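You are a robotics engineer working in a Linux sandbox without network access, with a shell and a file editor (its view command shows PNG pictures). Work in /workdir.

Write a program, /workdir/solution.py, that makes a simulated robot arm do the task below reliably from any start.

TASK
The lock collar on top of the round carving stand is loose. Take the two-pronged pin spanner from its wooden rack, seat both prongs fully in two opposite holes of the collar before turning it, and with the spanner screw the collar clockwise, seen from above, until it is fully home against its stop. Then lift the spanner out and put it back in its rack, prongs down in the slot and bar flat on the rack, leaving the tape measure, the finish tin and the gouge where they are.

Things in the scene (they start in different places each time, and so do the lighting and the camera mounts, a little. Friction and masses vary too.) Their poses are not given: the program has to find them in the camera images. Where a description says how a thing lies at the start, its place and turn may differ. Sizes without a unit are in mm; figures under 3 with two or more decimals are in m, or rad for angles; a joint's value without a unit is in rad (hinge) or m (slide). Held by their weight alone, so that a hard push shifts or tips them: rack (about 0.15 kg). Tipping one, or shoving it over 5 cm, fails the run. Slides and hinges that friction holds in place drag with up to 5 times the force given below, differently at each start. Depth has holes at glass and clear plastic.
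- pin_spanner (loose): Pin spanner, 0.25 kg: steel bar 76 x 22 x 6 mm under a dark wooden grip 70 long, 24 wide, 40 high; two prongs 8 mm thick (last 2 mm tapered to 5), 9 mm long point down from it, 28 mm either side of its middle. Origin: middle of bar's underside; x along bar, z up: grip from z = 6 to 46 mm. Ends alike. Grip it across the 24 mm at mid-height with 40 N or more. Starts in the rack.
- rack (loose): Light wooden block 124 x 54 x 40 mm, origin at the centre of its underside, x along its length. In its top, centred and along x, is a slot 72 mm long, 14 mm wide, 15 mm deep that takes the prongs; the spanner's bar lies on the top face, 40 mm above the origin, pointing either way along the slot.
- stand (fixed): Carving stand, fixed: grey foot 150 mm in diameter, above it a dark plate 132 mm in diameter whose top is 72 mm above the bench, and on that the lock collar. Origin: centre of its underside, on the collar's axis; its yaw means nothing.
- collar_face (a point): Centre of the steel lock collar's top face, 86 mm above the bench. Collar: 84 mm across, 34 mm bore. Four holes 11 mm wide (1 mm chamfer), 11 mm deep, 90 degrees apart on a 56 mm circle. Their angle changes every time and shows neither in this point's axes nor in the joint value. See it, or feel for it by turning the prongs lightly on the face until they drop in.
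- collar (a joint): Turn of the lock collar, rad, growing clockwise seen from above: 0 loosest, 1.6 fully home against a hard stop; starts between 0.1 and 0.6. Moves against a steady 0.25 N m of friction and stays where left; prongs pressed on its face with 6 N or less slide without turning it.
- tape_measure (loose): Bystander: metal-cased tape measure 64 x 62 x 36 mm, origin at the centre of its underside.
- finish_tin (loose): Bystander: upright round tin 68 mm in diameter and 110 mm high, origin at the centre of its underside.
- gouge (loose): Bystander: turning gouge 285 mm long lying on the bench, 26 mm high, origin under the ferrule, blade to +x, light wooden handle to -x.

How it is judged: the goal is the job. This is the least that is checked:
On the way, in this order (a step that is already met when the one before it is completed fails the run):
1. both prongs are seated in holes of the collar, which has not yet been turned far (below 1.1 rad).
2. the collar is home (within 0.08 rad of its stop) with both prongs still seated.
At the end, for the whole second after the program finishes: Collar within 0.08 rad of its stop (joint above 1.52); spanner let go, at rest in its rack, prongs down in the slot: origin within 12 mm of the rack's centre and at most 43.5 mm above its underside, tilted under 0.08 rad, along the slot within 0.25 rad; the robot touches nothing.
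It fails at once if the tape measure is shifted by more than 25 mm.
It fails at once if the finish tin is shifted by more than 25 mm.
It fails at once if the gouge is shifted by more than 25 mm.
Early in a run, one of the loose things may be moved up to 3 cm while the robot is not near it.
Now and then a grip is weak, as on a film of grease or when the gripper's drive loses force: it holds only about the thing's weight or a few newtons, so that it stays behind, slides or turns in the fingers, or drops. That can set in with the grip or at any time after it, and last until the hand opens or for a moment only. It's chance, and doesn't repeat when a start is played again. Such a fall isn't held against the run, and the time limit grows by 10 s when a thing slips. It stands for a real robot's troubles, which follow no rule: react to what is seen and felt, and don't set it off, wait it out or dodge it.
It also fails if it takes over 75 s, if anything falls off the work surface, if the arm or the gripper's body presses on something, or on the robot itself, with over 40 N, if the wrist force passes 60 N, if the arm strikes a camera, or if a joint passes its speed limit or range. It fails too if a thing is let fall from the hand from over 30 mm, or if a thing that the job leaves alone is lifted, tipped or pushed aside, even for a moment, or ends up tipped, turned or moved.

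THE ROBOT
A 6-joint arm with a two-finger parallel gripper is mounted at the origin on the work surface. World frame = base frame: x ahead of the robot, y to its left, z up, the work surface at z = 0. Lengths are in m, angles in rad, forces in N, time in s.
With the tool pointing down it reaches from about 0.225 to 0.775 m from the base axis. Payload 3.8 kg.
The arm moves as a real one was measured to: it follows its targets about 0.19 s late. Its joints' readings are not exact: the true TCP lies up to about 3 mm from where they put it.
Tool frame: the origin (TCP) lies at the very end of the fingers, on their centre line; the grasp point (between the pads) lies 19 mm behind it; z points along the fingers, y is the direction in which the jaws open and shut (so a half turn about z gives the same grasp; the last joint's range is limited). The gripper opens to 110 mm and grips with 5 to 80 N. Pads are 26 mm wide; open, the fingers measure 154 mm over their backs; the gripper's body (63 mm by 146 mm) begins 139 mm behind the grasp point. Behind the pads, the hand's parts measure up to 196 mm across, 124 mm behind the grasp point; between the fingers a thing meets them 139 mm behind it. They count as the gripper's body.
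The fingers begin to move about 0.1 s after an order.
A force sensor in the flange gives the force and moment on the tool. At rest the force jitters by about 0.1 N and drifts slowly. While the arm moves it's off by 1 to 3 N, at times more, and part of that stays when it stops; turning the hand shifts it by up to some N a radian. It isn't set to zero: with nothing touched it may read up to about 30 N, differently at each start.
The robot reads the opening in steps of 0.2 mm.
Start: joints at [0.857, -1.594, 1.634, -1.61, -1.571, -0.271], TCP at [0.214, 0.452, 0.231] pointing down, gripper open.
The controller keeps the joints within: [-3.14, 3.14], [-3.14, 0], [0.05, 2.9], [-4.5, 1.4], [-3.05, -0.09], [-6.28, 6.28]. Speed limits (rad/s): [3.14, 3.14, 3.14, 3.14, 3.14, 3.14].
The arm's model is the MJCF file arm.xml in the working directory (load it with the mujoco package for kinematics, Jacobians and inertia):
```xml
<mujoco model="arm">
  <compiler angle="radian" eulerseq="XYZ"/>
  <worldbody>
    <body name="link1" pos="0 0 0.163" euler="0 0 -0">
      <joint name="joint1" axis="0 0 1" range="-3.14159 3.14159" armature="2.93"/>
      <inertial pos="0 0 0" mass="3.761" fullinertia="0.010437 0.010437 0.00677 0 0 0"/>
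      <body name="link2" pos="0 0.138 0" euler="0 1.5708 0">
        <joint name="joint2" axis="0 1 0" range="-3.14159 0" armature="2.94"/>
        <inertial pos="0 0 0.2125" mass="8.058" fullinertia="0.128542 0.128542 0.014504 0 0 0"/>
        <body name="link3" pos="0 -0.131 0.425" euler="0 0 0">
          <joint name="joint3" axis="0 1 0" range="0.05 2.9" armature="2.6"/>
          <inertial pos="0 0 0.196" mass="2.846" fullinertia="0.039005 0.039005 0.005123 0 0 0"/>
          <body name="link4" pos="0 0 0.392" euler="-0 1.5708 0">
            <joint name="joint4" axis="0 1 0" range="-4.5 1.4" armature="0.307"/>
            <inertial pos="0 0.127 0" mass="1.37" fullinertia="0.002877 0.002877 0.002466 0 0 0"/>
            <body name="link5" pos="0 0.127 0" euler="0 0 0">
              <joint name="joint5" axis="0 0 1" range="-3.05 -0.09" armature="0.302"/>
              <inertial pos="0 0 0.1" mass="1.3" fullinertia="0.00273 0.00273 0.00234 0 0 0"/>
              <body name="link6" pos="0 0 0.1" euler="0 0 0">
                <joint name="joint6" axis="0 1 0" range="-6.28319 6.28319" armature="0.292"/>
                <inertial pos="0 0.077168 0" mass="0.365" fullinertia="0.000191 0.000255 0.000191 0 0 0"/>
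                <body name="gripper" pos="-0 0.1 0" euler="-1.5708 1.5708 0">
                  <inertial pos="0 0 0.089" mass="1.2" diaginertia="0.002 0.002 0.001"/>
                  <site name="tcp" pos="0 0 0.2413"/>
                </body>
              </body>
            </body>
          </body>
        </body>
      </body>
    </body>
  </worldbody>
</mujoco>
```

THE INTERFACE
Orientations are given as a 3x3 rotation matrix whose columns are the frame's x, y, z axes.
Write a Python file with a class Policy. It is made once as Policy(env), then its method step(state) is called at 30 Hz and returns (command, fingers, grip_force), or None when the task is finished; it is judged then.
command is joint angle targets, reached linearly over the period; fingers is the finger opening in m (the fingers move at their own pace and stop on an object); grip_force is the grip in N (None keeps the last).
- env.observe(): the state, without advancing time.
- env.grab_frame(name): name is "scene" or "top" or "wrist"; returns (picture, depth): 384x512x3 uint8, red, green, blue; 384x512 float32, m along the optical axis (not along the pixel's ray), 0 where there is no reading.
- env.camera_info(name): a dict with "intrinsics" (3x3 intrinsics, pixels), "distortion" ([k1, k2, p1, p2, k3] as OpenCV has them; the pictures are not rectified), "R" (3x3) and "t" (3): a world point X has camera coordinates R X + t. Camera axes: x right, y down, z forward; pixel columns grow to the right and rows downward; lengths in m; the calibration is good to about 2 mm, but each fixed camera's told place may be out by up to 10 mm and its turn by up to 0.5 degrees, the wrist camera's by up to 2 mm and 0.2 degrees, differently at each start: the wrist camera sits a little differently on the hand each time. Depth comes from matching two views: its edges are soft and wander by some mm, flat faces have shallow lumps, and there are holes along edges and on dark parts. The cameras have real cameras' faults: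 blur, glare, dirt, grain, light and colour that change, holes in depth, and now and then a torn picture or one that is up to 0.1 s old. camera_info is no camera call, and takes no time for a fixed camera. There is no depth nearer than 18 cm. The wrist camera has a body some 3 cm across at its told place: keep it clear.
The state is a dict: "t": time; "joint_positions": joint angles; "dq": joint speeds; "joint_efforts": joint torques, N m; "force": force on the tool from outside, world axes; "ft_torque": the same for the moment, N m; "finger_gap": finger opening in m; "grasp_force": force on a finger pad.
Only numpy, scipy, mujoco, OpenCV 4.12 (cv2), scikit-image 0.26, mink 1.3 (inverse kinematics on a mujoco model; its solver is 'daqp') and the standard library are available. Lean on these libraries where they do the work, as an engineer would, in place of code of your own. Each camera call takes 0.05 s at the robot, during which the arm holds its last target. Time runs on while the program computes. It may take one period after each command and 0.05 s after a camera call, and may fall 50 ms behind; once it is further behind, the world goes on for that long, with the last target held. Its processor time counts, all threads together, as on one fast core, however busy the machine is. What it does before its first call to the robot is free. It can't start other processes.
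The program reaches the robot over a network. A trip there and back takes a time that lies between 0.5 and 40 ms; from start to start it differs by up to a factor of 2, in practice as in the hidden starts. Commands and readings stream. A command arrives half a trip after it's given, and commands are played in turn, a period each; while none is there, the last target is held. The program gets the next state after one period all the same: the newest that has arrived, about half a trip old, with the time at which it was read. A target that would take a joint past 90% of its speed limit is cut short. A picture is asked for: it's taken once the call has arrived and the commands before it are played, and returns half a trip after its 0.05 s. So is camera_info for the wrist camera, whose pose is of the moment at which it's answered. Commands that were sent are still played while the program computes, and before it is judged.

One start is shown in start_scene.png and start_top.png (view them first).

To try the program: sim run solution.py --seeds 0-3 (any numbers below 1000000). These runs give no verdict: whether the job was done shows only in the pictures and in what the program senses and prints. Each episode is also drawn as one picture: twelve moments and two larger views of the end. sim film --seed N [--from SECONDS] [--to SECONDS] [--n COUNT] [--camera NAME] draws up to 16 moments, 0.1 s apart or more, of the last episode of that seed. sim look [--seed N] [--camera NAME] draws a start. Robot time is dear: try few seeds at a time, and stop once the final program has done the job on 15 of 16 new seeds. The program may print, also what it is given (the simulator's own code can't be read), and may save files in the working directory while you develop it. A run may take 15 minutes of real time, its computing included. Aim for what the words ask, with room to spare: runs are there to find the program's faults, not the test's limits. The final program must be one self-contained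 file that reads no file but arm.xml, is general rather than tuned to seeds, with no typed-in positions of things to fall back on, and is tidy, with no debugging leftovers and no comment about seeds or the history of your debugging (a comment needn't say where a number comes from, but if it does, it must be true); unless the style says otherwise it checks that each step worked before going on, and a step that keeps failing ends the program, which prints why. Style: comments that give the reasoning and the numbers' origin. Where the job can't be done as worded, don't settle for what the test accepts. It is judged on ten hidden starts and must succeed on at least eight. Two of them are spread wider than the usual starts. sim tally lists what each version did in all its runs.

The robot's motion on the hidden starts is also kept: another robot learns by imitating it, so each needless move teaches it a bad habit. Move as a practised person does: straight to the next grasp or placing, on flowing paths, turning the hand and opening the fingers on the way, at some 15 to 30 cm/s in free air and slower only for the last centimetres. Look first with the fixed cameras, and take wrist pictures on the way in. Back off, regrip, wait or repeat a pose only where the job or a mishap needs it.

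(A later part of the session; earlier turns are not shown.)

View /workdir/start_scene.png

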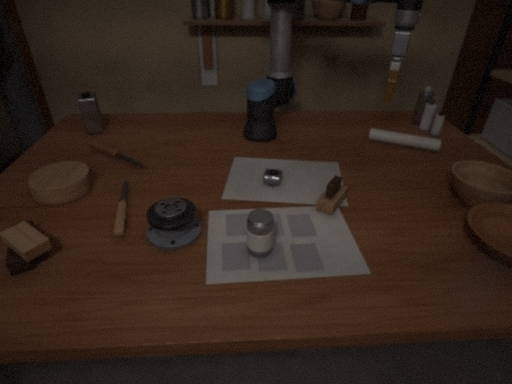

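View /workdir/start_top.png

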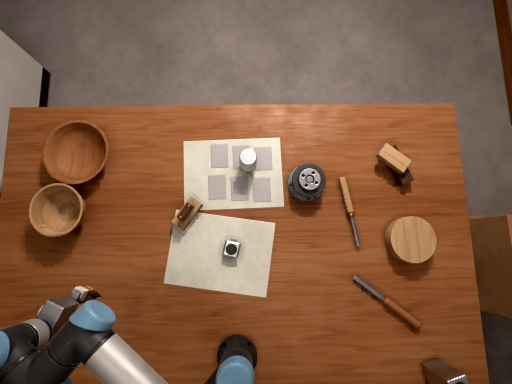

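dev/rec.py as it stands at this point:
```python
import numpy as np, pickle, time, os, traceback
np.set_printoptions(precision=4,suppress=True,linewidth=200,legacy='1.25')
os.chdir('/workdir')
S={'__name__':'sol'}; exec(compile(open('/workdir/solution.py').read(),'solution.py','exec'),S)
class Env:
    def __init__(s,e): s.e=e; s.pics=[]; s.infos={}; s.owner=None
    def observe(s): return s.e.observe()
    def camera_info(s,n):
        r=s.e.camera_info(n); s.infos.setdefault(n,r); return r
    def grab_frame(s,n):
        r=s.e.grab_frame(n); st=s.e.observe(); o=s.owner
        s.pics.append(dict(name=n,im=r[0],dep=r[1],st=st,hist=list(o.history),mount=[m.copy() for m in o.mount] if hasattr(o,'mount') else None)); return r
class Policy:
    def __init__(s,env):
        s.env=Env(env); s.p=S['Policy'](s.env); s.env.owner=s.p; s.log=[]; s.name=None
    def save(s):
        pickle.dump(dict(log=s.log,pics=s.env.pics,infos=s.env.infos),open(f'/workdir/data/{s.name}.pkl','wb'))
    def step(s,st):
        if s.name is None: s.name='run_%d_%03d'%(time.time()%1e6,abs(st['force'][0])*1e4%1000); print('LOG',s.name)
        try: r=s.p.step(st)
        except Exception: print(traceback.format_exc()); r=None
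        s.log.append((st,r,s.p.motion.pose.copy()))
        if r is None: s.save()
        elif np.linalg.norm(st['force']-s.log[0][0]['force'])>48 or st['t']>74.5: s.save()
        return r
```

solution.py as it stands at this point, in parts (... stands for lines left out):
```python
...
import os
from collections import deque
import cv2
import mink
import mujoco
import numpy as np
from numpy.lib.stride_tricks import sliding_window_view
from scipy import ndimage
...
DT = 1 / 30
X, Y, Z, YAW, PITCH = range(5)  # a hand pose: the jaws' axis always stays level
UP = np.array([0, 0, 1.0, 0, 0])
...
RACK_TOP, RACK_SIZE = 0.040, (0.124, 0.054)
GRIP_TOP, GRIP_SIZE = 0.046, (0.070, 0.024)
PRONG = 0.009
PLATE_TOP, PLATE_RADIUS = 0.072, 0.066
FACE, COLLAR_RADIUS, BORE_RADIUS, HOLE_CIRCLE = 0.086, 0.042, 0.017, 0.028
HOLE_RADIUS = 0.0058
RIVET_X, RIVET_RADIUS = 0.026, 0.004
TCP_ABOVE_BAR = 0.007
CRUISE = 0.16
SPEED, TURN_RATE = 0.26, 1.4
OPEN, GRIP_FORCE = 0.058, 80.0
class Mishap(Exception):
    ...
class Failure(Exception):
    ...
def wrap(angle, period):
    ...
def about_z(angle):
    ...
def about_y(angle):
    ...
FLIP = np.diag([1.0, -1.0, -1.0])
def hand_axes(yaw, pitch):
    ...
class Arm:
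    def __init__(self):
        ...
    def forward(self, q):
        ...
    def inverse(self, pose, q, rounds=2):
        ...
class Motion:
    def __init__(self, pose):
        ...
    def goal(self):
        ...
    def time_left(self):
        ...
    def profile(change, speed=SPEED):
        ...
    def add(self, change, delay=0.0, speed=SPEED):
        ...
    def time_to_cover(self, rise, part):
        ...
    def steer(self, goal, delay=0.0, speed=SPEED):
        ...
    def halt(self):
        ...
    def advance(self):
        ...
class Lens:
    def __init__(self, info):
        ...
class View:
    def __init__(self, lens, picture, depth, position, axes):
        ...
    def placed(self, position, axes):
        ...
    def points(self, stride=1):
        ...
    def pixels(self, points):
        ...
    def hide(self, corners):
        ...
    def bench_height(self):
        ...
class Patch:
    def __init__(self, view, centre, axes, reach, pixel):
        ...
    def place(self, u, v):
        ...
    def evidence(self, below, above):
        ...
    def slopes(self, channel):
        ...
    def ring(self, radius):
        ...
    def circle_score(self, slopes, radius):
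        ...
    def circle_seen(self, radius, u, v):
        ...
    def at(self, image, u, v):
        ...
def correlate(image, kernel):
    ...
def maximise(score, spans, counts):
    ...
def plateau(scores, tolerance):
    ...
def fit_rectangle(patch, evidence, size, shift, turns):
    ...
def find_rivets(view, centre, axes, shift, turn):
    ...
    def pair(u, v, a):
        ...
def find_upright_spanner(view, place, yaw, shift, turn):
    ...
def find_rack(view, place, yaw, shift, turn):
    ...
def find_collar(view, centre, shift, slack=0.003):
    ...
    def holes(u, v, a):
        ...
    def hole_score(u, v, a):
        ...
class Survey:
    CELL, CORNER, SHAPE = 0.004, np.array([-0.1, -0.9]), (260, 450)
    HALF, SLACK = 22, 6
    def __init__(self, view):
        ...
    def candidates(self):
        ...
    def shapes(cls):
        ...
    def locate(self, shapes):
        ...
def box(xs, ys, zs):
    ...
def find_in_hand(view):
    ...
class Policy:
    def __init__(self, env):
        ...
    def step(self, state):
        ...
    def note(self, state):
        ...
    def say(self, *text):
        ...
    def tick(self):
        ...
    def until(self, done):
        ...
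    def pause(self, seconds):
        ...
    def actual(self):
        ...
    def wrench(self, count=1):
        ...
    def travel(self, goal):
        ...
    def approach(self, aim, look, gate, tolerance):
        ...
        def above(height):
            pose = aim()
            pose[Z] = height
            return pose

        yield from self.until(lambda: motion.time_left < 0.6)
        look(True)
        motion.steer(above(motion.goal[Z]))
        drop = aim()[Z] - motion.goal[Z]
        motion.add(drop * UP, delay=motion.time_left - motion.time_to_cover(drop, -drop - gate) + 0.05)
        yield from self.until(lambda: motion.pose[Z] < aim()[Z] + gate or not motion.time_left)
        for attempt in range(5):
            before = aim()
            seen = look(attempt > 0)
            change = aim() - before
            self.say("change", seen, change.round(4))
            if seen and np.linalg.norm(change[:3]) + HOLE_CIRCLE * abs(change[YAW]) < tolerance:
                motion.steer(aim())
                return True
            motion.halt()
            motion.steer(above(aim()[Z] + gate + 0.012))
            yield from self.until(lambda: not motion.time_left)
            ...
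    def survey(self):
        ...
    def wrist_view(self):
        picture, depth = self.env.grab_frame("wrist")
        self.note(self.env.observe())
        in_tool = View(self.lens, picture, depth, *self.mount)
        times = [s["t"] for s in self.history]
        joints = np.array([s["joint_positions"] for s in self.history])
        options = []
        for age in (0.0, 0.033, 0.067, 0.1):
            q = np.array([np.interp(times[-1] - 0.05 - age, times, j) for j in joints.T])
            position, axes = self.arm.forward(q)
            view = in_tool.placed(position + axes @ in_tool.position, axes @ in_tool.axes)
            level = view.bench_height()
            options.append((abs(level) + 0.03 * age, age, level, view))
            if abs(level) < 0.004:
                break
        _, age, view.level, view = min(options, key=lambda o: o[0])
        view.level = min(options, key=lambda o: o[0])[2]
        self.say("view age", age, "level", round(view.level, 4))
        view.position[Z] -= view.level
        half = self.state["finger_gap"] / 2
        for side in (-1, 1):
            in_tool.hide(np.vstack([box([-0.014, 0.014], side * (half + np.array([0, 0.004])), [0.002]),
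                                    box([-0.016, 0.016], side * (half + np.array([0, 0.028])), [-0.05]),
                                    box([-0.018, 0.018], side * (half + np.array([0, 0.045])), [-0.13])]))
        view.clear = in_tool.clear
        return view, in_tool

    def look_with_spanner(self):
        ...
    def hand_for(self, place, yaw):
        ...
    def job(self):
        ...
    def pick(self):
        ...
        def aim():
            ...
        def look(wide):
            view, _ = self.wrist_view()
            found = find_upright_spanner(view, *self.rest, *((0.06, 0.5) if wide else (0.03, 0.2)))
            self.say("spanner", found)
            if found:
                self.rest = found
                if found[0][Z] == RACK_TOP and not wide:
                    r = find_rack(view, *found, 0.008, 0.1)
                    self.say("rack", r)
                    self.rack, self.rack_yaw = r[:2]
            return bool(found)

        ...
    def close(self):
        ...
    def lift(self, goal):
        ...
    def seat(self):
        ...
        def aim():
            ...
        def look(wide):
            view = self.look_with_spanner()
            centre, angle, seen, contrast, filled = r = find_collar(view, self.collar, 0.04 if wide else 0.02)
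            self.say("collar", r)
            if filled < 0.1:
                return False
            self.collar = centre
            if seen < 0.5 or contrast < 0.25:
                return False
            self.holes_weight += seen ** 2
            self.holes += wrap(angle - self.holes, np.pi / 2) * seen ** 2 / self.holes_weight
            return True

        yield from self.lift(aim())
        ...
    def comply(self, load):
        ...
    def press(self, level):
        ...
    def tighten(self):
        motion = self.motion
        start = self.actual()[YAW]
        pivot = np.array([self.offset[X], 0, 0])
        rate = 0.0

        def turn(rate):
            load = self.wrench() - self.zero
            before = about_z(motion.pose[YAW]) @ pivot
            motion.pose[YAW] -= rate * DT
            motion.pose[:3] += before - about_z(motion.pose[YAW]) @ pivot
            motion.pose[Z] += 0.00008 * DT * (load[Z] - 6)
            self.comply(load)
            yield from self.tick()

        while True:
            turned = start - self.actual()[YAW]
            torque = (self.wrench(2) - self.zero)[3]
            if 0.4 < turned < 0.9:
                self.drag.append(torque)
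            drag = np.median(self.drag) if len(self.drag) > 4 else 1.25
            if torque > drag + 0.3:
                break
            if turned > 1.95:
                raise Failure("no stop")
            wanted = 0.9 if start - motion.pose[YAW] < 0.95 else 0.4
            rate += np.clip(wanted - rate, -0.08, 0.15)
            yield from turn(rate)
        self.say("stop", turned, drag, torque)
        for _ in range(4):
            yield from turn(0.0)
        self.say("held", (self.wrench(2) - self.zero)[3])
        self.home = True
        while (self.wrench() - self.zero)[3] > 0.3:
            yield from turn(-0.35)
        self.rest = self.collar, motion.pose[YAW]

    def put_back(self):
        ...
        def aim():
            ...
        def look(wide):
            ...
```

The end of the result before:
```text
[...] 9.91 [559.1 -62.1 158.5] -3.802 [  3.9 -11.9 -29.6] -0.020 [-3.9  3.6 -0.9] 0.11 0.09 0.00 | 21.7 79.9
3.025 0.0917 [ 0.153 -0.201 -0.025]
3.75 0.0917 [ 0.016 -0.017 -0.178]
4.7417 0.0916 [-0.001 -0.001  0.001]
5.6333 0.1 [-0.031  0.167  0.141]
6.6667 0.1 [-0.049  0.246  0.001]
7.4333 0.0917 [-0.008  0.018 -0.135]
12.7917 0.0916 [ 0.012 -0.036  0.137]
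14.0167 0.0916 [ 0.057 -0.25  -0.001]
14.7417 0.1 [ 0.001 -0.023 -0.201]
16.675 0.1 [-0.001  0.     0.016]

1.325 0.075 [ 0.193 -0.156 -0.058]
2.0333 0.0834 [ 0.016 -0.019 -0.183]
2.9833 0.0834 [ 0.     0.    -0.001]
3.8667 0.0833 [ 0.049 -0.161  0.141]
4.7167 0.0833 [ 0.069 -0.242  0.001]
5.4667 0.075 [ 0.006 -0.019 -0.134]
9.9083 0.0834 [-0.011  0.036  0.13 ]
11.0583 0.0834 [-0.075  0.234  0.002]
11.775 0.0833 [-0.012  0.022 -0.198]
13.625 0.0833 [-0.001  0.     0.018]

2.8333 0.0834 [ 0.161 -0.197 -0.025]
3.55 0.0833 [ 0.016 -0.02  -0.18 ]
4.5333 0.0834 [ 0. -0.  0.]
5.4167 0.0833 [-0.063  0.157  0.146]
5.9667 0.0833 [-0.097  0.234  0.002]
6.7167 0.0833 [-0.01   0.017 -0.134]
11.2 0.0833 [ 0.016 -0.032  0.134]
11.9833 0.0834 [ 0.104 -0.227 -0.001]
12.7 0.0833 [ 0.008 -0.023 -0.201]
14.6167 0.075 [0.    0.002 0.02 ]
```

```bash
cd /workdir; cat > dev/t4.py <<'E'
import sys; sys.path.insert(0,'/workdir')
from solution import *
import glob,pickle
np.set_printoptions(precision=4,suppress=True,linewidth=200,legacy='1.25')
arm=Arm()
def view(d,p,L,age=.05):
    h=p['hist']+[p['st']]; ts=[s['t'] for s in h]; J=np.array([s['joint_positions'] for s in h])
    q=np.array([np.interp(ts[-1]-age,ts,j) for j in J.T]); P,R=arm.forward(q)
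    it=View(L,p['im'],p['dep'],*p['mount']); v=it.placed(P+R@it.position,R@it.axes); return v,it
if __name__=='__main__':
 for f in sorted(glob.glob('data/run_*')):
    d=pickle.load(open(f,'rb')); L=Lens(d['infos']['wrist']); W=[p for p in d['pics'] if p['name']=='wrist']
    for p in W[2:5]:
        v,it=view(d,p,L); top,lean,c=find_in_hand(it); print(find_rivets(it,top,FLIP,.003,.06))
    # bench registration between consecutive pictures
    for i,j in [(0,1),(1,2),(4,5),(7,8),(8,9)]:
        out=[]
        for age in (.05,):
            ims=[]
            va=view(d,W[j],L,age)[0]; c=va.position*[1,1,0]
            for k in (i,j):
                v,it=view(d,W[k],L,age); v.position[2]-=v.bench_height(); pt=Patch(v,c,np.eye(3),.3,.001)
                ims.append((cv2.createCLAHE(6).apply(pt.picture[...,1]),(np.abs(np.nan_to_num(pt.height,nan=1))<.004).astype(np.uint8)))
            s=cv2.SIFT_create(contrastThreshold=.01); (k1,d1),(k2,d2)=[s.detectAndCompute(a,cv2.erode(cv2.morphologyEx(m,cv2.MORPH_CLOSE,np.ones((3,3))),np.ones((9,9)))) for a,m in ims]
            m=cv2.BFMatcher(crossCheck=True).match(d1,d2); A=np.array([k1[x.queryIdx].pt for x in m])-300; B=np.array([k2[x.trainIdx].pt for x in m])-300
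            g=np.linalg.norm(A-B,axis=1)<15
            M,inl=cv2.estimateAffinePartial2D(A[g],B[g],ransacReprojThreshold=1.)
            print(i,j,'cam move',(va.position-view(d,W[i],L,age)[0].position)*1000,'shift',M[:,2],'rot',M[1,0].round(4),'scale',M[0,0].round(4),inl.sum())
E
python dev/t4.py
```

```text
(array([ 0.    , -0.0013, -0.0365]), -8.673617379884035e-19, 0.59547484)
(array([-0.    , -0.0013, -0.0389]), -8.673617379884035e-19, 0.60197735)
(array([-0.    , -0.0012, -0.0389]), -8.673617379884035e-19, 0.6031221)
0 1 cam move [ 74.6581 -98.9933 -31.8449] shift [-2.0584 -3.5008] rot 0.0053 scale 1.011 7
1 2 cam move [ -0.0576  -4.1517 -93.9099] shift [-1.6466  0.0613] rot 0.0108 scale 1.0069 10
4 5 cam move [-36.0691 121.1144 -11.6573] shift [ 2.4589 -6.33  ] rot -0.0007 scale 0.9987 25
7 8 cam move [ 18.2475 -88.0228 -27.3191] shift [12.2947 -1.7124] rot 0.0669 scale 0.9962 2
8 9 cam move [ 0.0449 -3.0671 -4.9753] shift [-0.04   -0.1399] rot 0.0 scale 1.0049 22
(array([-0.0007,  0.0006, -0.0362]), -8.673617379884035e-19, 0.6607431)
(array([-0.0008,  0.0006, -0.0389]), -8.673617379884035e-19, 0.6196407)
(array([-0.0008,  0.0007, -0.0388]), -0.004444444444444445, 0.5556891)
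0 1 cam move [ 118.7379 -121.0601  -48.3141] shift [0.9808 0.3038] rot -0.0052 scale 1.0111 11
1 2 cam move [  1.0519  -3.9932 -93.2705] shift [-0.4057  0.7264] rot 0.0044 scale 1.0041 52
4 5 cam move [  36.3107 -115.3403  -11.5894] shift [-3.8006  1.6917] rot -0.0073 scale 0.9982 15
7 8 cam move [-37.6048 130.317  -27.0806] shift [ 8.3347 -3.3575] rot -0.0295 scale 1.002 5
8 9 cam move [-1.7614  4.6116 -4.9812] shift [0.3523 0.6988] rot 0.0003 scale 1.0057 141
(array([ 0.0016, -0.0018, -0.0348]), -8.673617379884035e-19, 0.39474767)
(array([ 0.0017, -0.0018, -0.0388]), -8.673617379884035e-19, 0.39532655)
(array([ 0.0017, -0.0017, -0.0389]), -8.673617379884035e-19, 0.58295655)
0 1 cam move [  63.0547 -113.2935  -31.9442] shift [-3.7611  1.0944] rot -0.0104 scale 1.0027 10
1 2 cam move [  1.3993  -5.1586 -93.9926] shift [-0.3383 -0.3189] rot 0.0004 scale 1.0011 96
4 5 cam move [-51.0688  88.3519 -11.4816] shift [2.3566 0.2824] rot -0.0051 scale 0.9978 13
7 8 cam move [  42.6144 -126.0058  -25.8731] shift [-0.5849 -1.2233] rot 0.0096 scale 1.0017 6
8 9 cam move [ 1.443  -4.8325 -7.7713] shift [-0.1609 -0.1188] rot -0.0002 scale 1.0024 195
```

```bash
cd /workdir; cat > dev/t5.py <<'E'
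import sys; sys.path.insert(0,'/workdir/dev')
from t4 import *
rows=[]
for f,c,y in zip(['054','724','929'],[(.6526,-.1204),(.4641,.2488),(.6673,-.1012)],[-2.772,-3.265,-.6156]):
    d=pickle.load(open(glob.glob(f'data/run*_{f}.pkl')[0],'rb')); L=Lens(d['infos']['wrist']); W=[p for p in d['pics'] if p['name']=='wrist']
    A=[];B=[]
    for k in (1,2,7,8,9):
        v,it=view(d,W[k],L); v.position[2]-=v.bench_height()
        pl,yw,fl=find_rack(v,np.array([*c,.04]),y,.02,.1)
        pt=Patch(v,pl,about_z(yw),.08,.0004); a=pt.picture[...,::-1].copy()
        b=cv2.applyColorMap(np.clip((np.nan_to_num(pt.height)+.045)/.06*255,0,255).astype(np.uint8),cv2.COLORMAP_TURBO); b[np.isnan(pt.height)]=0
        for x in (a,b):
            for sx in(-1,1):
              for sy in(-1,1):
                cv2.drawMarker(x,(200+sx*155,200+sy*67),(255,255,255) if x is b else (255,0,0),0,24,1)
        A.append(a[90:310]);B.append(b[90:310])
    rows+=[np.hstack(A),np.hstack(B)]
cv2.imwrite('pics/a.png',np.vstack(rows))
E
python dev/t5.py
```

View /workdir/pics/a.png

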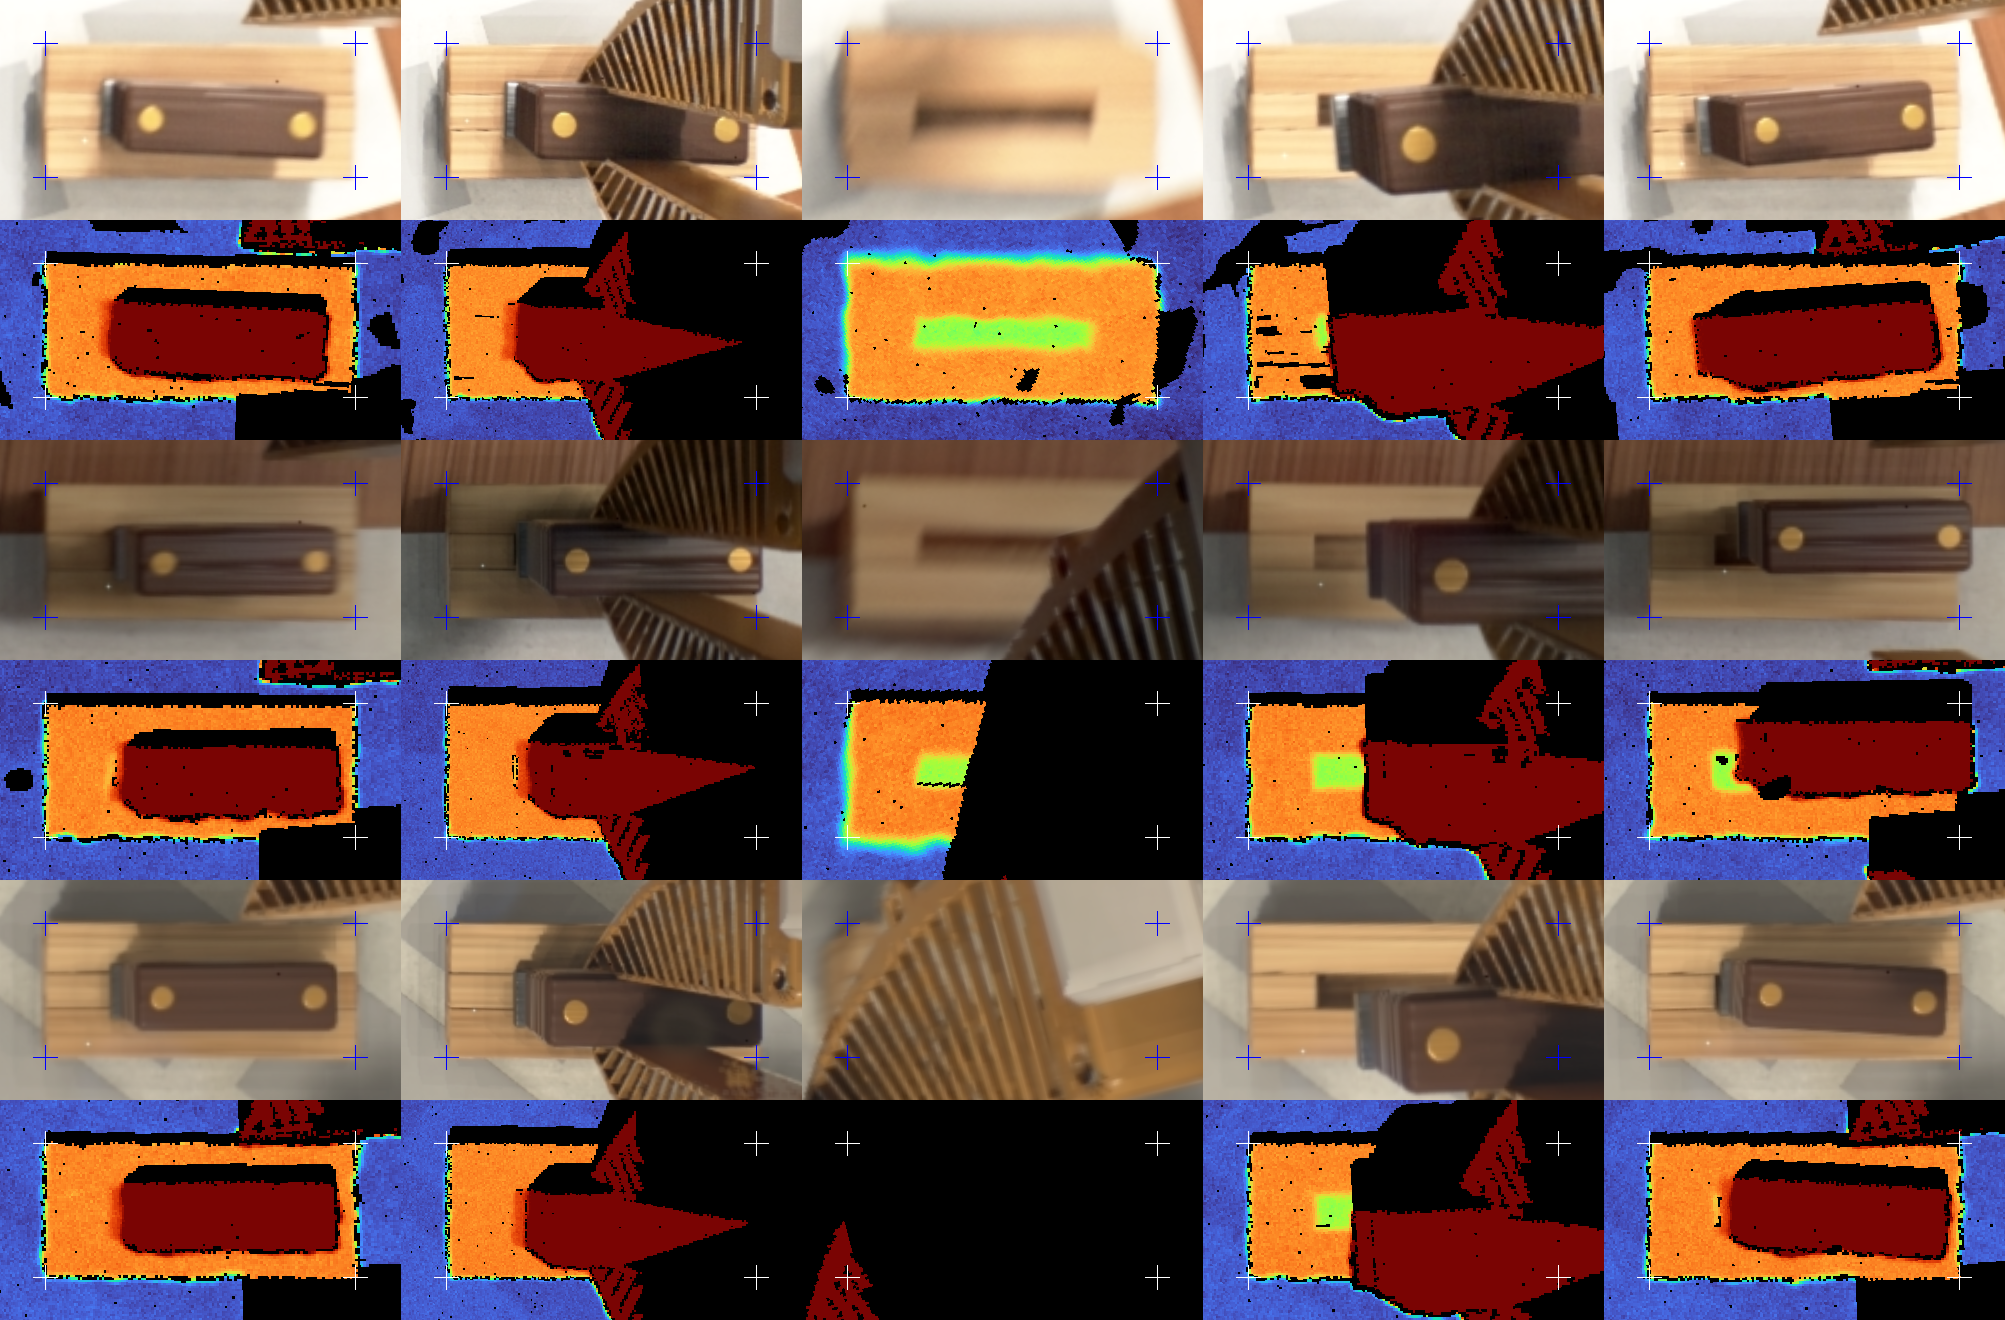

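```bash
cd /workdir; python - <<'E'
s=open('solution.py').read()
s=s.replace("if found[0][Z] == RACK_TOP and not wide:","if found[0][Z] < 0.06 and not wide:")
s=s.replace("""        for _ in range(4):
            yield from turn(0.0)
        self.say("held", (self.wrench(2) - self.zero)[3])
        self.home = True
        while (self.wrench() - self.zero)[3] > 0.3:
            yield from turn(-0.35)
""","""        peak = torque
        while torque > 0.3:
            yield from turn(-0.5 if motion.pose[YAW] < self.actual()[YAW] else -0.25)
            torque = (self.wrench() - self.zero)[3]
            peak = max(peak, torque)
        self.say("peak", peak)
        self.home = True
""").replace("0.95 else 0.4","0.95 else 0.33")
s=s.replace("""            return True

        yield from self.lift(aim())
        yield from self.approach(aim, look, 0.04, 0.005)""","""            if not wide and filled > 0.15 and np.linalg.norm(place - self.rack) > 0.003:
                self.rack, self.rack_yaw = place, yaw
            return True

        yield from self.lift(aim())
        yield from self.approach(aim, look, 0.04, 0.005)""")
s=s.replace("""        self.say("view age", age, "level", round(view.level, 4))\n""","""        if age: self.say("view age", age, "level", round(view.level, 4))\n""")
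open('solution.py','w').write(s)
E
mkdir -p logs; time sim run dev/rec.py --seeds 3-14 > logs/a.txt; grep -E "^seed.*(ran|stopp)|LOG|peaks|MISHAP|SLIP|Giving|gap|stop|peak |end|Error|closed|change" logs/a.txt
```

```text
seed 3: ran (16.1 s, 0.08 s of it while the program computed)
  peaks (forces smoothed over 0.04 s; joint_speed as a share of its limit): {'wrist_N': 10.79, 'joint_speed': 0.54}
    LOG run_218575_157
      2.3 s: change True [ 0.0003  0.0077 -0.      0.054   0.    ]
      3.2 s: closed 0.021736000000000002 79.9950437277964
      5.9 s: change True [-0.0023 -0.      0.      0.      0.    ]
      7.1 s: seat gap -0.00016554986473903133
      9.3 s: stop 1.2884408265204372 0.6868386803867106 1.0232427026761433
      9.7 s: peak 2.076129805255042
     12.2 s: change True [0. 0. 0. 0. 0.]
     13.6 s: rack gap -1.5198272110272804e-05
     14.8 s: end (array([0.4121, 0.1849, 0.04  ]), -0.4625289186999441) (array([0.4114, 0.1847, 0.04  ]), -0.46252891869994406, 0.4789644)
seed 4: ran (16.97 s, 0.18 s of it while the program computed)
  peaks (forces smoothed over 0.04 s; joint_speed as a share of its limit): {'wrist_N': 7.74, 'joint_speed': 0.28}
    LOG run_218575_149
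      3.5 s: change True [-0.0019 -0.0017  0.      0.0111  0.    ]
      4.3 s: closed 0.021736000000000002 81.31799115022659
      7.0 s: change True [0.0012 0.0023 0.     0.     0.    ]
      8.2 s: seat gap -0.00016869895360947795
     10.1 s: stop 1.183080708091064 0.6276644102934248 1.0538342501357874
     10.5 s: peak 1.972240877525873
     13.0 s: change True [0. 0. 0. 0. 0.]
     14.4 s: rack gap -5.4080640287612614e-05
     15.6 s: end (array([ 0.6097, -0.0754,  0.04  ]), -3.5841838868046323) (array([ 0.6087, -0.0761,  0.04  ]), -3.5849019279376737, 0.4681769)
seed 5: ran (17.62 s, 0.14 s of it while the program computed)
  peaks (forces smoothed over 0.04 s; joint_speed as a share of its limit): {'wrist_N': 9.15, 'joint_speed': 0.47}
    LOG run_218576_488
      2.4 s: change True [ 0.0003  0.0029 -0.      0.0185  0.    ]
      3.3 s: closed 0.021736000000000002 79.99213442362816
      6.3 s: change True [-0.0045  0.0101  0.     -0.0063  0.    ]
      7.0 s: change True [-0.0006  0.0002  0.      0.0001  0.    ]
      8.4 s: seat gap -7.357768841788348e-05
     10.4 s: stop 1.2328799196994193 0.08794627651531645 0.40396176111944054
     10.8 s: peak 0.5026688840225977
     11.5 s: SLIPPED 0.004483428972966328
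     13.0 s: SLIPPED 0.004645922142022858
     13.7 s: SLIPPED 0.004500924549647297
     13.7 s: change True [-0.      0.     -0.0001  0.     -0.0025]
     15.0 s: rack gap 0.00011756681912114542
     16.2 s: end (array([0.4754, 0.2068, 0.04  ]), -0.5655822963389143) (array([0.4764, 0.2054, 0.04  ]), -0.6201931498973235, 0.4908972)
seed 6: ran (17.09 s, 0.15 s of it while the program computed)
  peaks (forces smoothed over 0.04 s; joint_speed as a share of its limit): {'wrist_N': 8.13, 'joint_speed': 0.28}
    LOG run_218575_185
      3.8 s: change True [-0.0027 -0.0003  0.      0.0129  0.    ]
      4.7 s: closed 0.021736000000000002 79.99970210861648
      7.3 s: change True [ 0.0028 -0.0001  0.      0.003   0.    ]
      8.6 s: seat gap -0.0001822410812159364
     10.2 s: stop 1.0938715706576314 0.4689341689158265 1.0852102245790152
     10.7 s: peak 2.2692847444624076
     13.2 s: change True [0. 0. 0. 0. 0.]
     14.5 s: rack gap -3.940289018838916e-05
     15.7 s: end (array([ 0.5763, -0.1746,  0.04  ]), -3.3577677351045088) (array([ 0.5756, -0.1756,  0.04  ]), -3.364461559242741, 0.4858684)
seed 7: ran (16.37 s, 0.07 s of it while the program computed)
  peaks (forces smoothed over 0.04 s; joint_speed as a share of its limit): {'wrist_N': 8.6, 'joint_speed': 0.3}
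    LOG run_218618_832
      2.7 s: change True [-0.0017 -0.0021  0.     -0.0148  0.    ]
      3.5 s: closed 0.021736000000000002 81.34758271487954
      6.0 s: change True [-0.0024 -0.0008  0.      0.0327  0.    ]
      7.2 s: seat gap -0.00012047966182969494
      9.7 s: stop 1.3811159981915184 1.1130057329482903 1.6095703155480336
     10.1 s: peak 2.4668969011732136
     12.5 s: change True [0. 0. 0. 0. 0.]
     13.8 s: rack gap 8.161153763674989e-06
     15.0 s: end (array([0.5143, 0.0952, 0.04  ]), -2.677518031996631) (array([0.5141, 0.0948, 0.04  ]), -2.6766566034269483, 0.46752965)
seed 8: ran (20.57 s, 0.11 s of it while the program computed)
  peaks (forces smoothed over 0.04 s; joint_speed as a share of its limit): {'wrist_N': 9.41, 'joint_speed': 0.31}
    LOG run_218618_778
      3.9 s: change True [-0.0016 -0.0004  0.      0.0111  0.    ]
      4.8 s: closed 0.021736000000000002 79.99962303611028
      7.7 s: change True [ 0.0007  0.0017  0.     -0.0028  0.    ]
     10.0 s: seat gap -0.00508498809639342
     13.2 s: stop 1.6318202093398981 1.0562768579828339 1.4665109456321779
     13.8 s: peak 2.1258721537651986
     16.0 s: SLIPPED 0.005551441865724139
     16.7 s: SLIPPED 0.005555773055586693
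     16.7 s: change True [-0.0001  0.      0.0001  0.      0.0031]
     18.1 s: rack gap -0.00010345675101063045
     19.2 s: end (array([ 0.5186, -0.2197,  0.04  ]), -3.2249842188690434) (array([ 0.5179, -0.2196,  0.04  ]), -3.3076044677986594, 0.4621359)
seed 9: ran (18.78 s, 0.14 s of it while the program computed)
  peaks (forces smoothed over 0.04 s; joint_speed as a share of its limit): {'wrist_N': 7.17, 'joint_speed': 0.44}
    LOG run_218620_431
      3.0 s: change True [-0.0009 -0.0018  0.      0.0206  0.    ]
      3.9 s: closed 0.021736000000000002 80.00010829749954
      6.8 s: change True [-0.0064 -0.0023  0.      0.0382  0.    ]
      7.5 s: change True [-0.0004 -0.0004  0.     -0.0092  0.    ]
      8.9 s: seat gap -0.00013874057945519047
     11.2 s: stop 1.30959603591362 0.9907822558740412 1.329651276013891
     12.0 s: peak 1.5279760822957267
     14.8 s: change True [0. 0. 0. 0. 0.]
     16.2 s: rack gap -0.0007358163188460332
     17.5 s: end (array([0.6323, 0.1463, 0.04  ]), -2.5261250379411306) (array([0.6314, 0.145 , 0.04  ]), -2.540806349961776, 0.47659114)
seed 10: ran (16.08 s, 0.07 s of it while the program computed)
  peaks (forces smoothed over 0.04 s; joint_speed as a share of its limit): {'wrist_N': 9.81, 'joint_speed': 0.36}
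    LOG run_218645_381
      3.4 s: change True [ 0.0003  0.0016 -0.     -0.0259  0.    ]
      4.3 s: closed 0.021736000000000002 79.99298862250726
      6.3 s: change True [ 0.0022 -0.0017  0.      0.      0.    ]
      7.5 s: seat gap -0.00017739914727628314
      9.5 s: stop 1.2129838382868017 1.3314639602167502 1.6575313186548821
     10.4 s: peak 2.628257256781082
     12.2 s: change True [0. 0. 0. 0. 0.]
     13.6 s: rack gap -1.2513486444515332e-05
     14.8 s: end (array([ 0.5011, -0.1129,  0.04  ]), -2.6513272113248276) (array([ 0.5009, -0.115 ,  0.04  ]), -2.647412039878896, 0.45868394)
seed 11: ran (19.0 s, 0.16 s of it while the program computed)
  peaks (forces smoothed over 0.04 s; joint_speed as a share of its limit): {'wrist_N': 10.76, 'joint_speed': 0.41}
    LOG run_218664_042
      3.7 s: change True [ 0.014   0.002  -0.      0.0396  0.    ]
      4.5 s: change True [ 0.0006 -0.0018  0.      0.0074  0.    ]
      5.7 s: closed 0.021736000000000002 79.99295891761676
      8.3 s: change True [ 0.0003 -0.0011  0.     -0.0036  0.    ]
      9.5 s: seat gap -3.089762017412234e-05
     12.1 s: stop 1.431480071690462 0.376438111733866 0.8099446101559079
     12.6 s: peak 1.9301627831725399
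     15.0 s: change True [0. 0. 0. 0. 0.]
     16.4 s: rack gap 2.4807506078416974e-05
     17.6 s: end (array([ 0.4667, -0.2239,  0.04  ]), -0.4998634635530334) (array([ 0.4668, -0.225 ,  0.04  ]), -0.5088530287851027, 0.4845739)
seed 12: ran (22.31 s, 0.06 s of it while the program computed)
  peaks (forces smoothed over 0.04 s; joint_speed as a share of its limit): {'wrist_N': 14.49, 'joint_speed': 0.45}
    LOG run_218695_479
      2.5 s: change True [-0.0004 -0.0081 -0.     -0.0444  0.    ]
      3.4 s: closed 0.021736000000000002 79.97952562318858
      4.1 s: MISHAP the spanner left the fingers
      6.7 s: change True [ 0.     -0.0001  0.     -0.      0.    ]
      7.6 s: closed 0.021128 80.03515994532336
     10.6 s: change True [-0.0027 -0.0004  0.      0.      0.    ]
     11.8 s: seat gap -5.5952529718253374e-05
     14.5 s: stop 1.4751836066455224 1.0483645299584774 1.4814785309989642
     15.6 s: peak 2.3951885735877685
     18.4 s: change True [0. 0. 0. 0. 0.]
     19.8 s: rack gap 3.687138119823352e-06
     21.0 s: end (array([0.5679, 0.2835, 0.04  ]), -0.5305897190144635) (array([0.5678, 0.2837, 0.04  ]), -0.5252623759465324, 0.45997843)
seed 13: ran (19.09 s, 0.05 s of it while the program computed)
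  peaks (forces smoothed over 0.04 s; joint_speed as a share of its limit): {'wrist_N': 7.61, 'joint_speed': 0.35}
    LOG run_218699_551
      2.7 s: change True [-0.0116 -0.0053 -0.      0.0588  0.    ]
      3.4 s: change True [ 0. -0.  0. -0.  0.]
      4.6 s: closed 0.021736000000000002 79.99970523163938
      7.9 s: SLIPPED 0.004478027120442356
      7.9 s: change True [-0.0023 -0.0009  0.0041 -0.0007  0.0135]
      9.1 s: seat gap -3.8609950203369325e-05
     11.5 s: stop 1.3652290885964402 0.6462317533637196 0.9560657240942975
     12.1 s: peak 1.8283560507225025
     12.8 s: SLIPPED 0.004476844616953057
     14.5 s: SLIPPED 0.004381245820354235
     15.2 s: SLIPPED 0.004391272580180869
     15.2 s: change True [-0.0002  0.0002  0.      0.     -0.0012]
     16.6 s: rack gap 1.6604520259609623e-05
     17.8 s: end (array([0.6156, 0.2635, 0.04  ]), -0.6826673729406725) (array([0.6157, 0.2629, 0.04  ]), -0.6826673729406725, 0.47421792)
seed 14: ran (17.04 s, 0.12 s of it while the program computed)
  peaks (forces smoothed over 0.04 s; joint_speed as a share of its limit): {'wrist_N': 8.29, 'joint_speed': 0.44}
    LOG run_218703_022
      2.6 s: change True [-0.0023 -0.0011  0.     -0.0111  0.    ]
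      3.5 s: closed 0.021736000000000002 79.99380056277064
      6.1 s: change False [ 0.0034 -0.0063  0.      0.      0.    ]
      6.7 s: change True [ 0.0002 -0.0021  0.      0.0273  0.    ]
      8.2 s: seat gap -0.00012060263598755172
     10.2 s: stop 1.2352679344399384 0.9217942745576474 1.3967786798508632
     10.7 s: peak 2.310454643006307
     13.2 s: change True [0. 0. 0. 0. 0.]
     14.5 s: rack gap -9.438496730657109e-06
     15.7 s: end (array([0.5617, 0.2191, 0.04  ]), -2.817602577456379) (array([0.562 , 0.2183, 0.04  ]), -2.817602577456379, 0.47961167)

real	3m26.213s
user	0m0.089s
sys	0m0.024s
```

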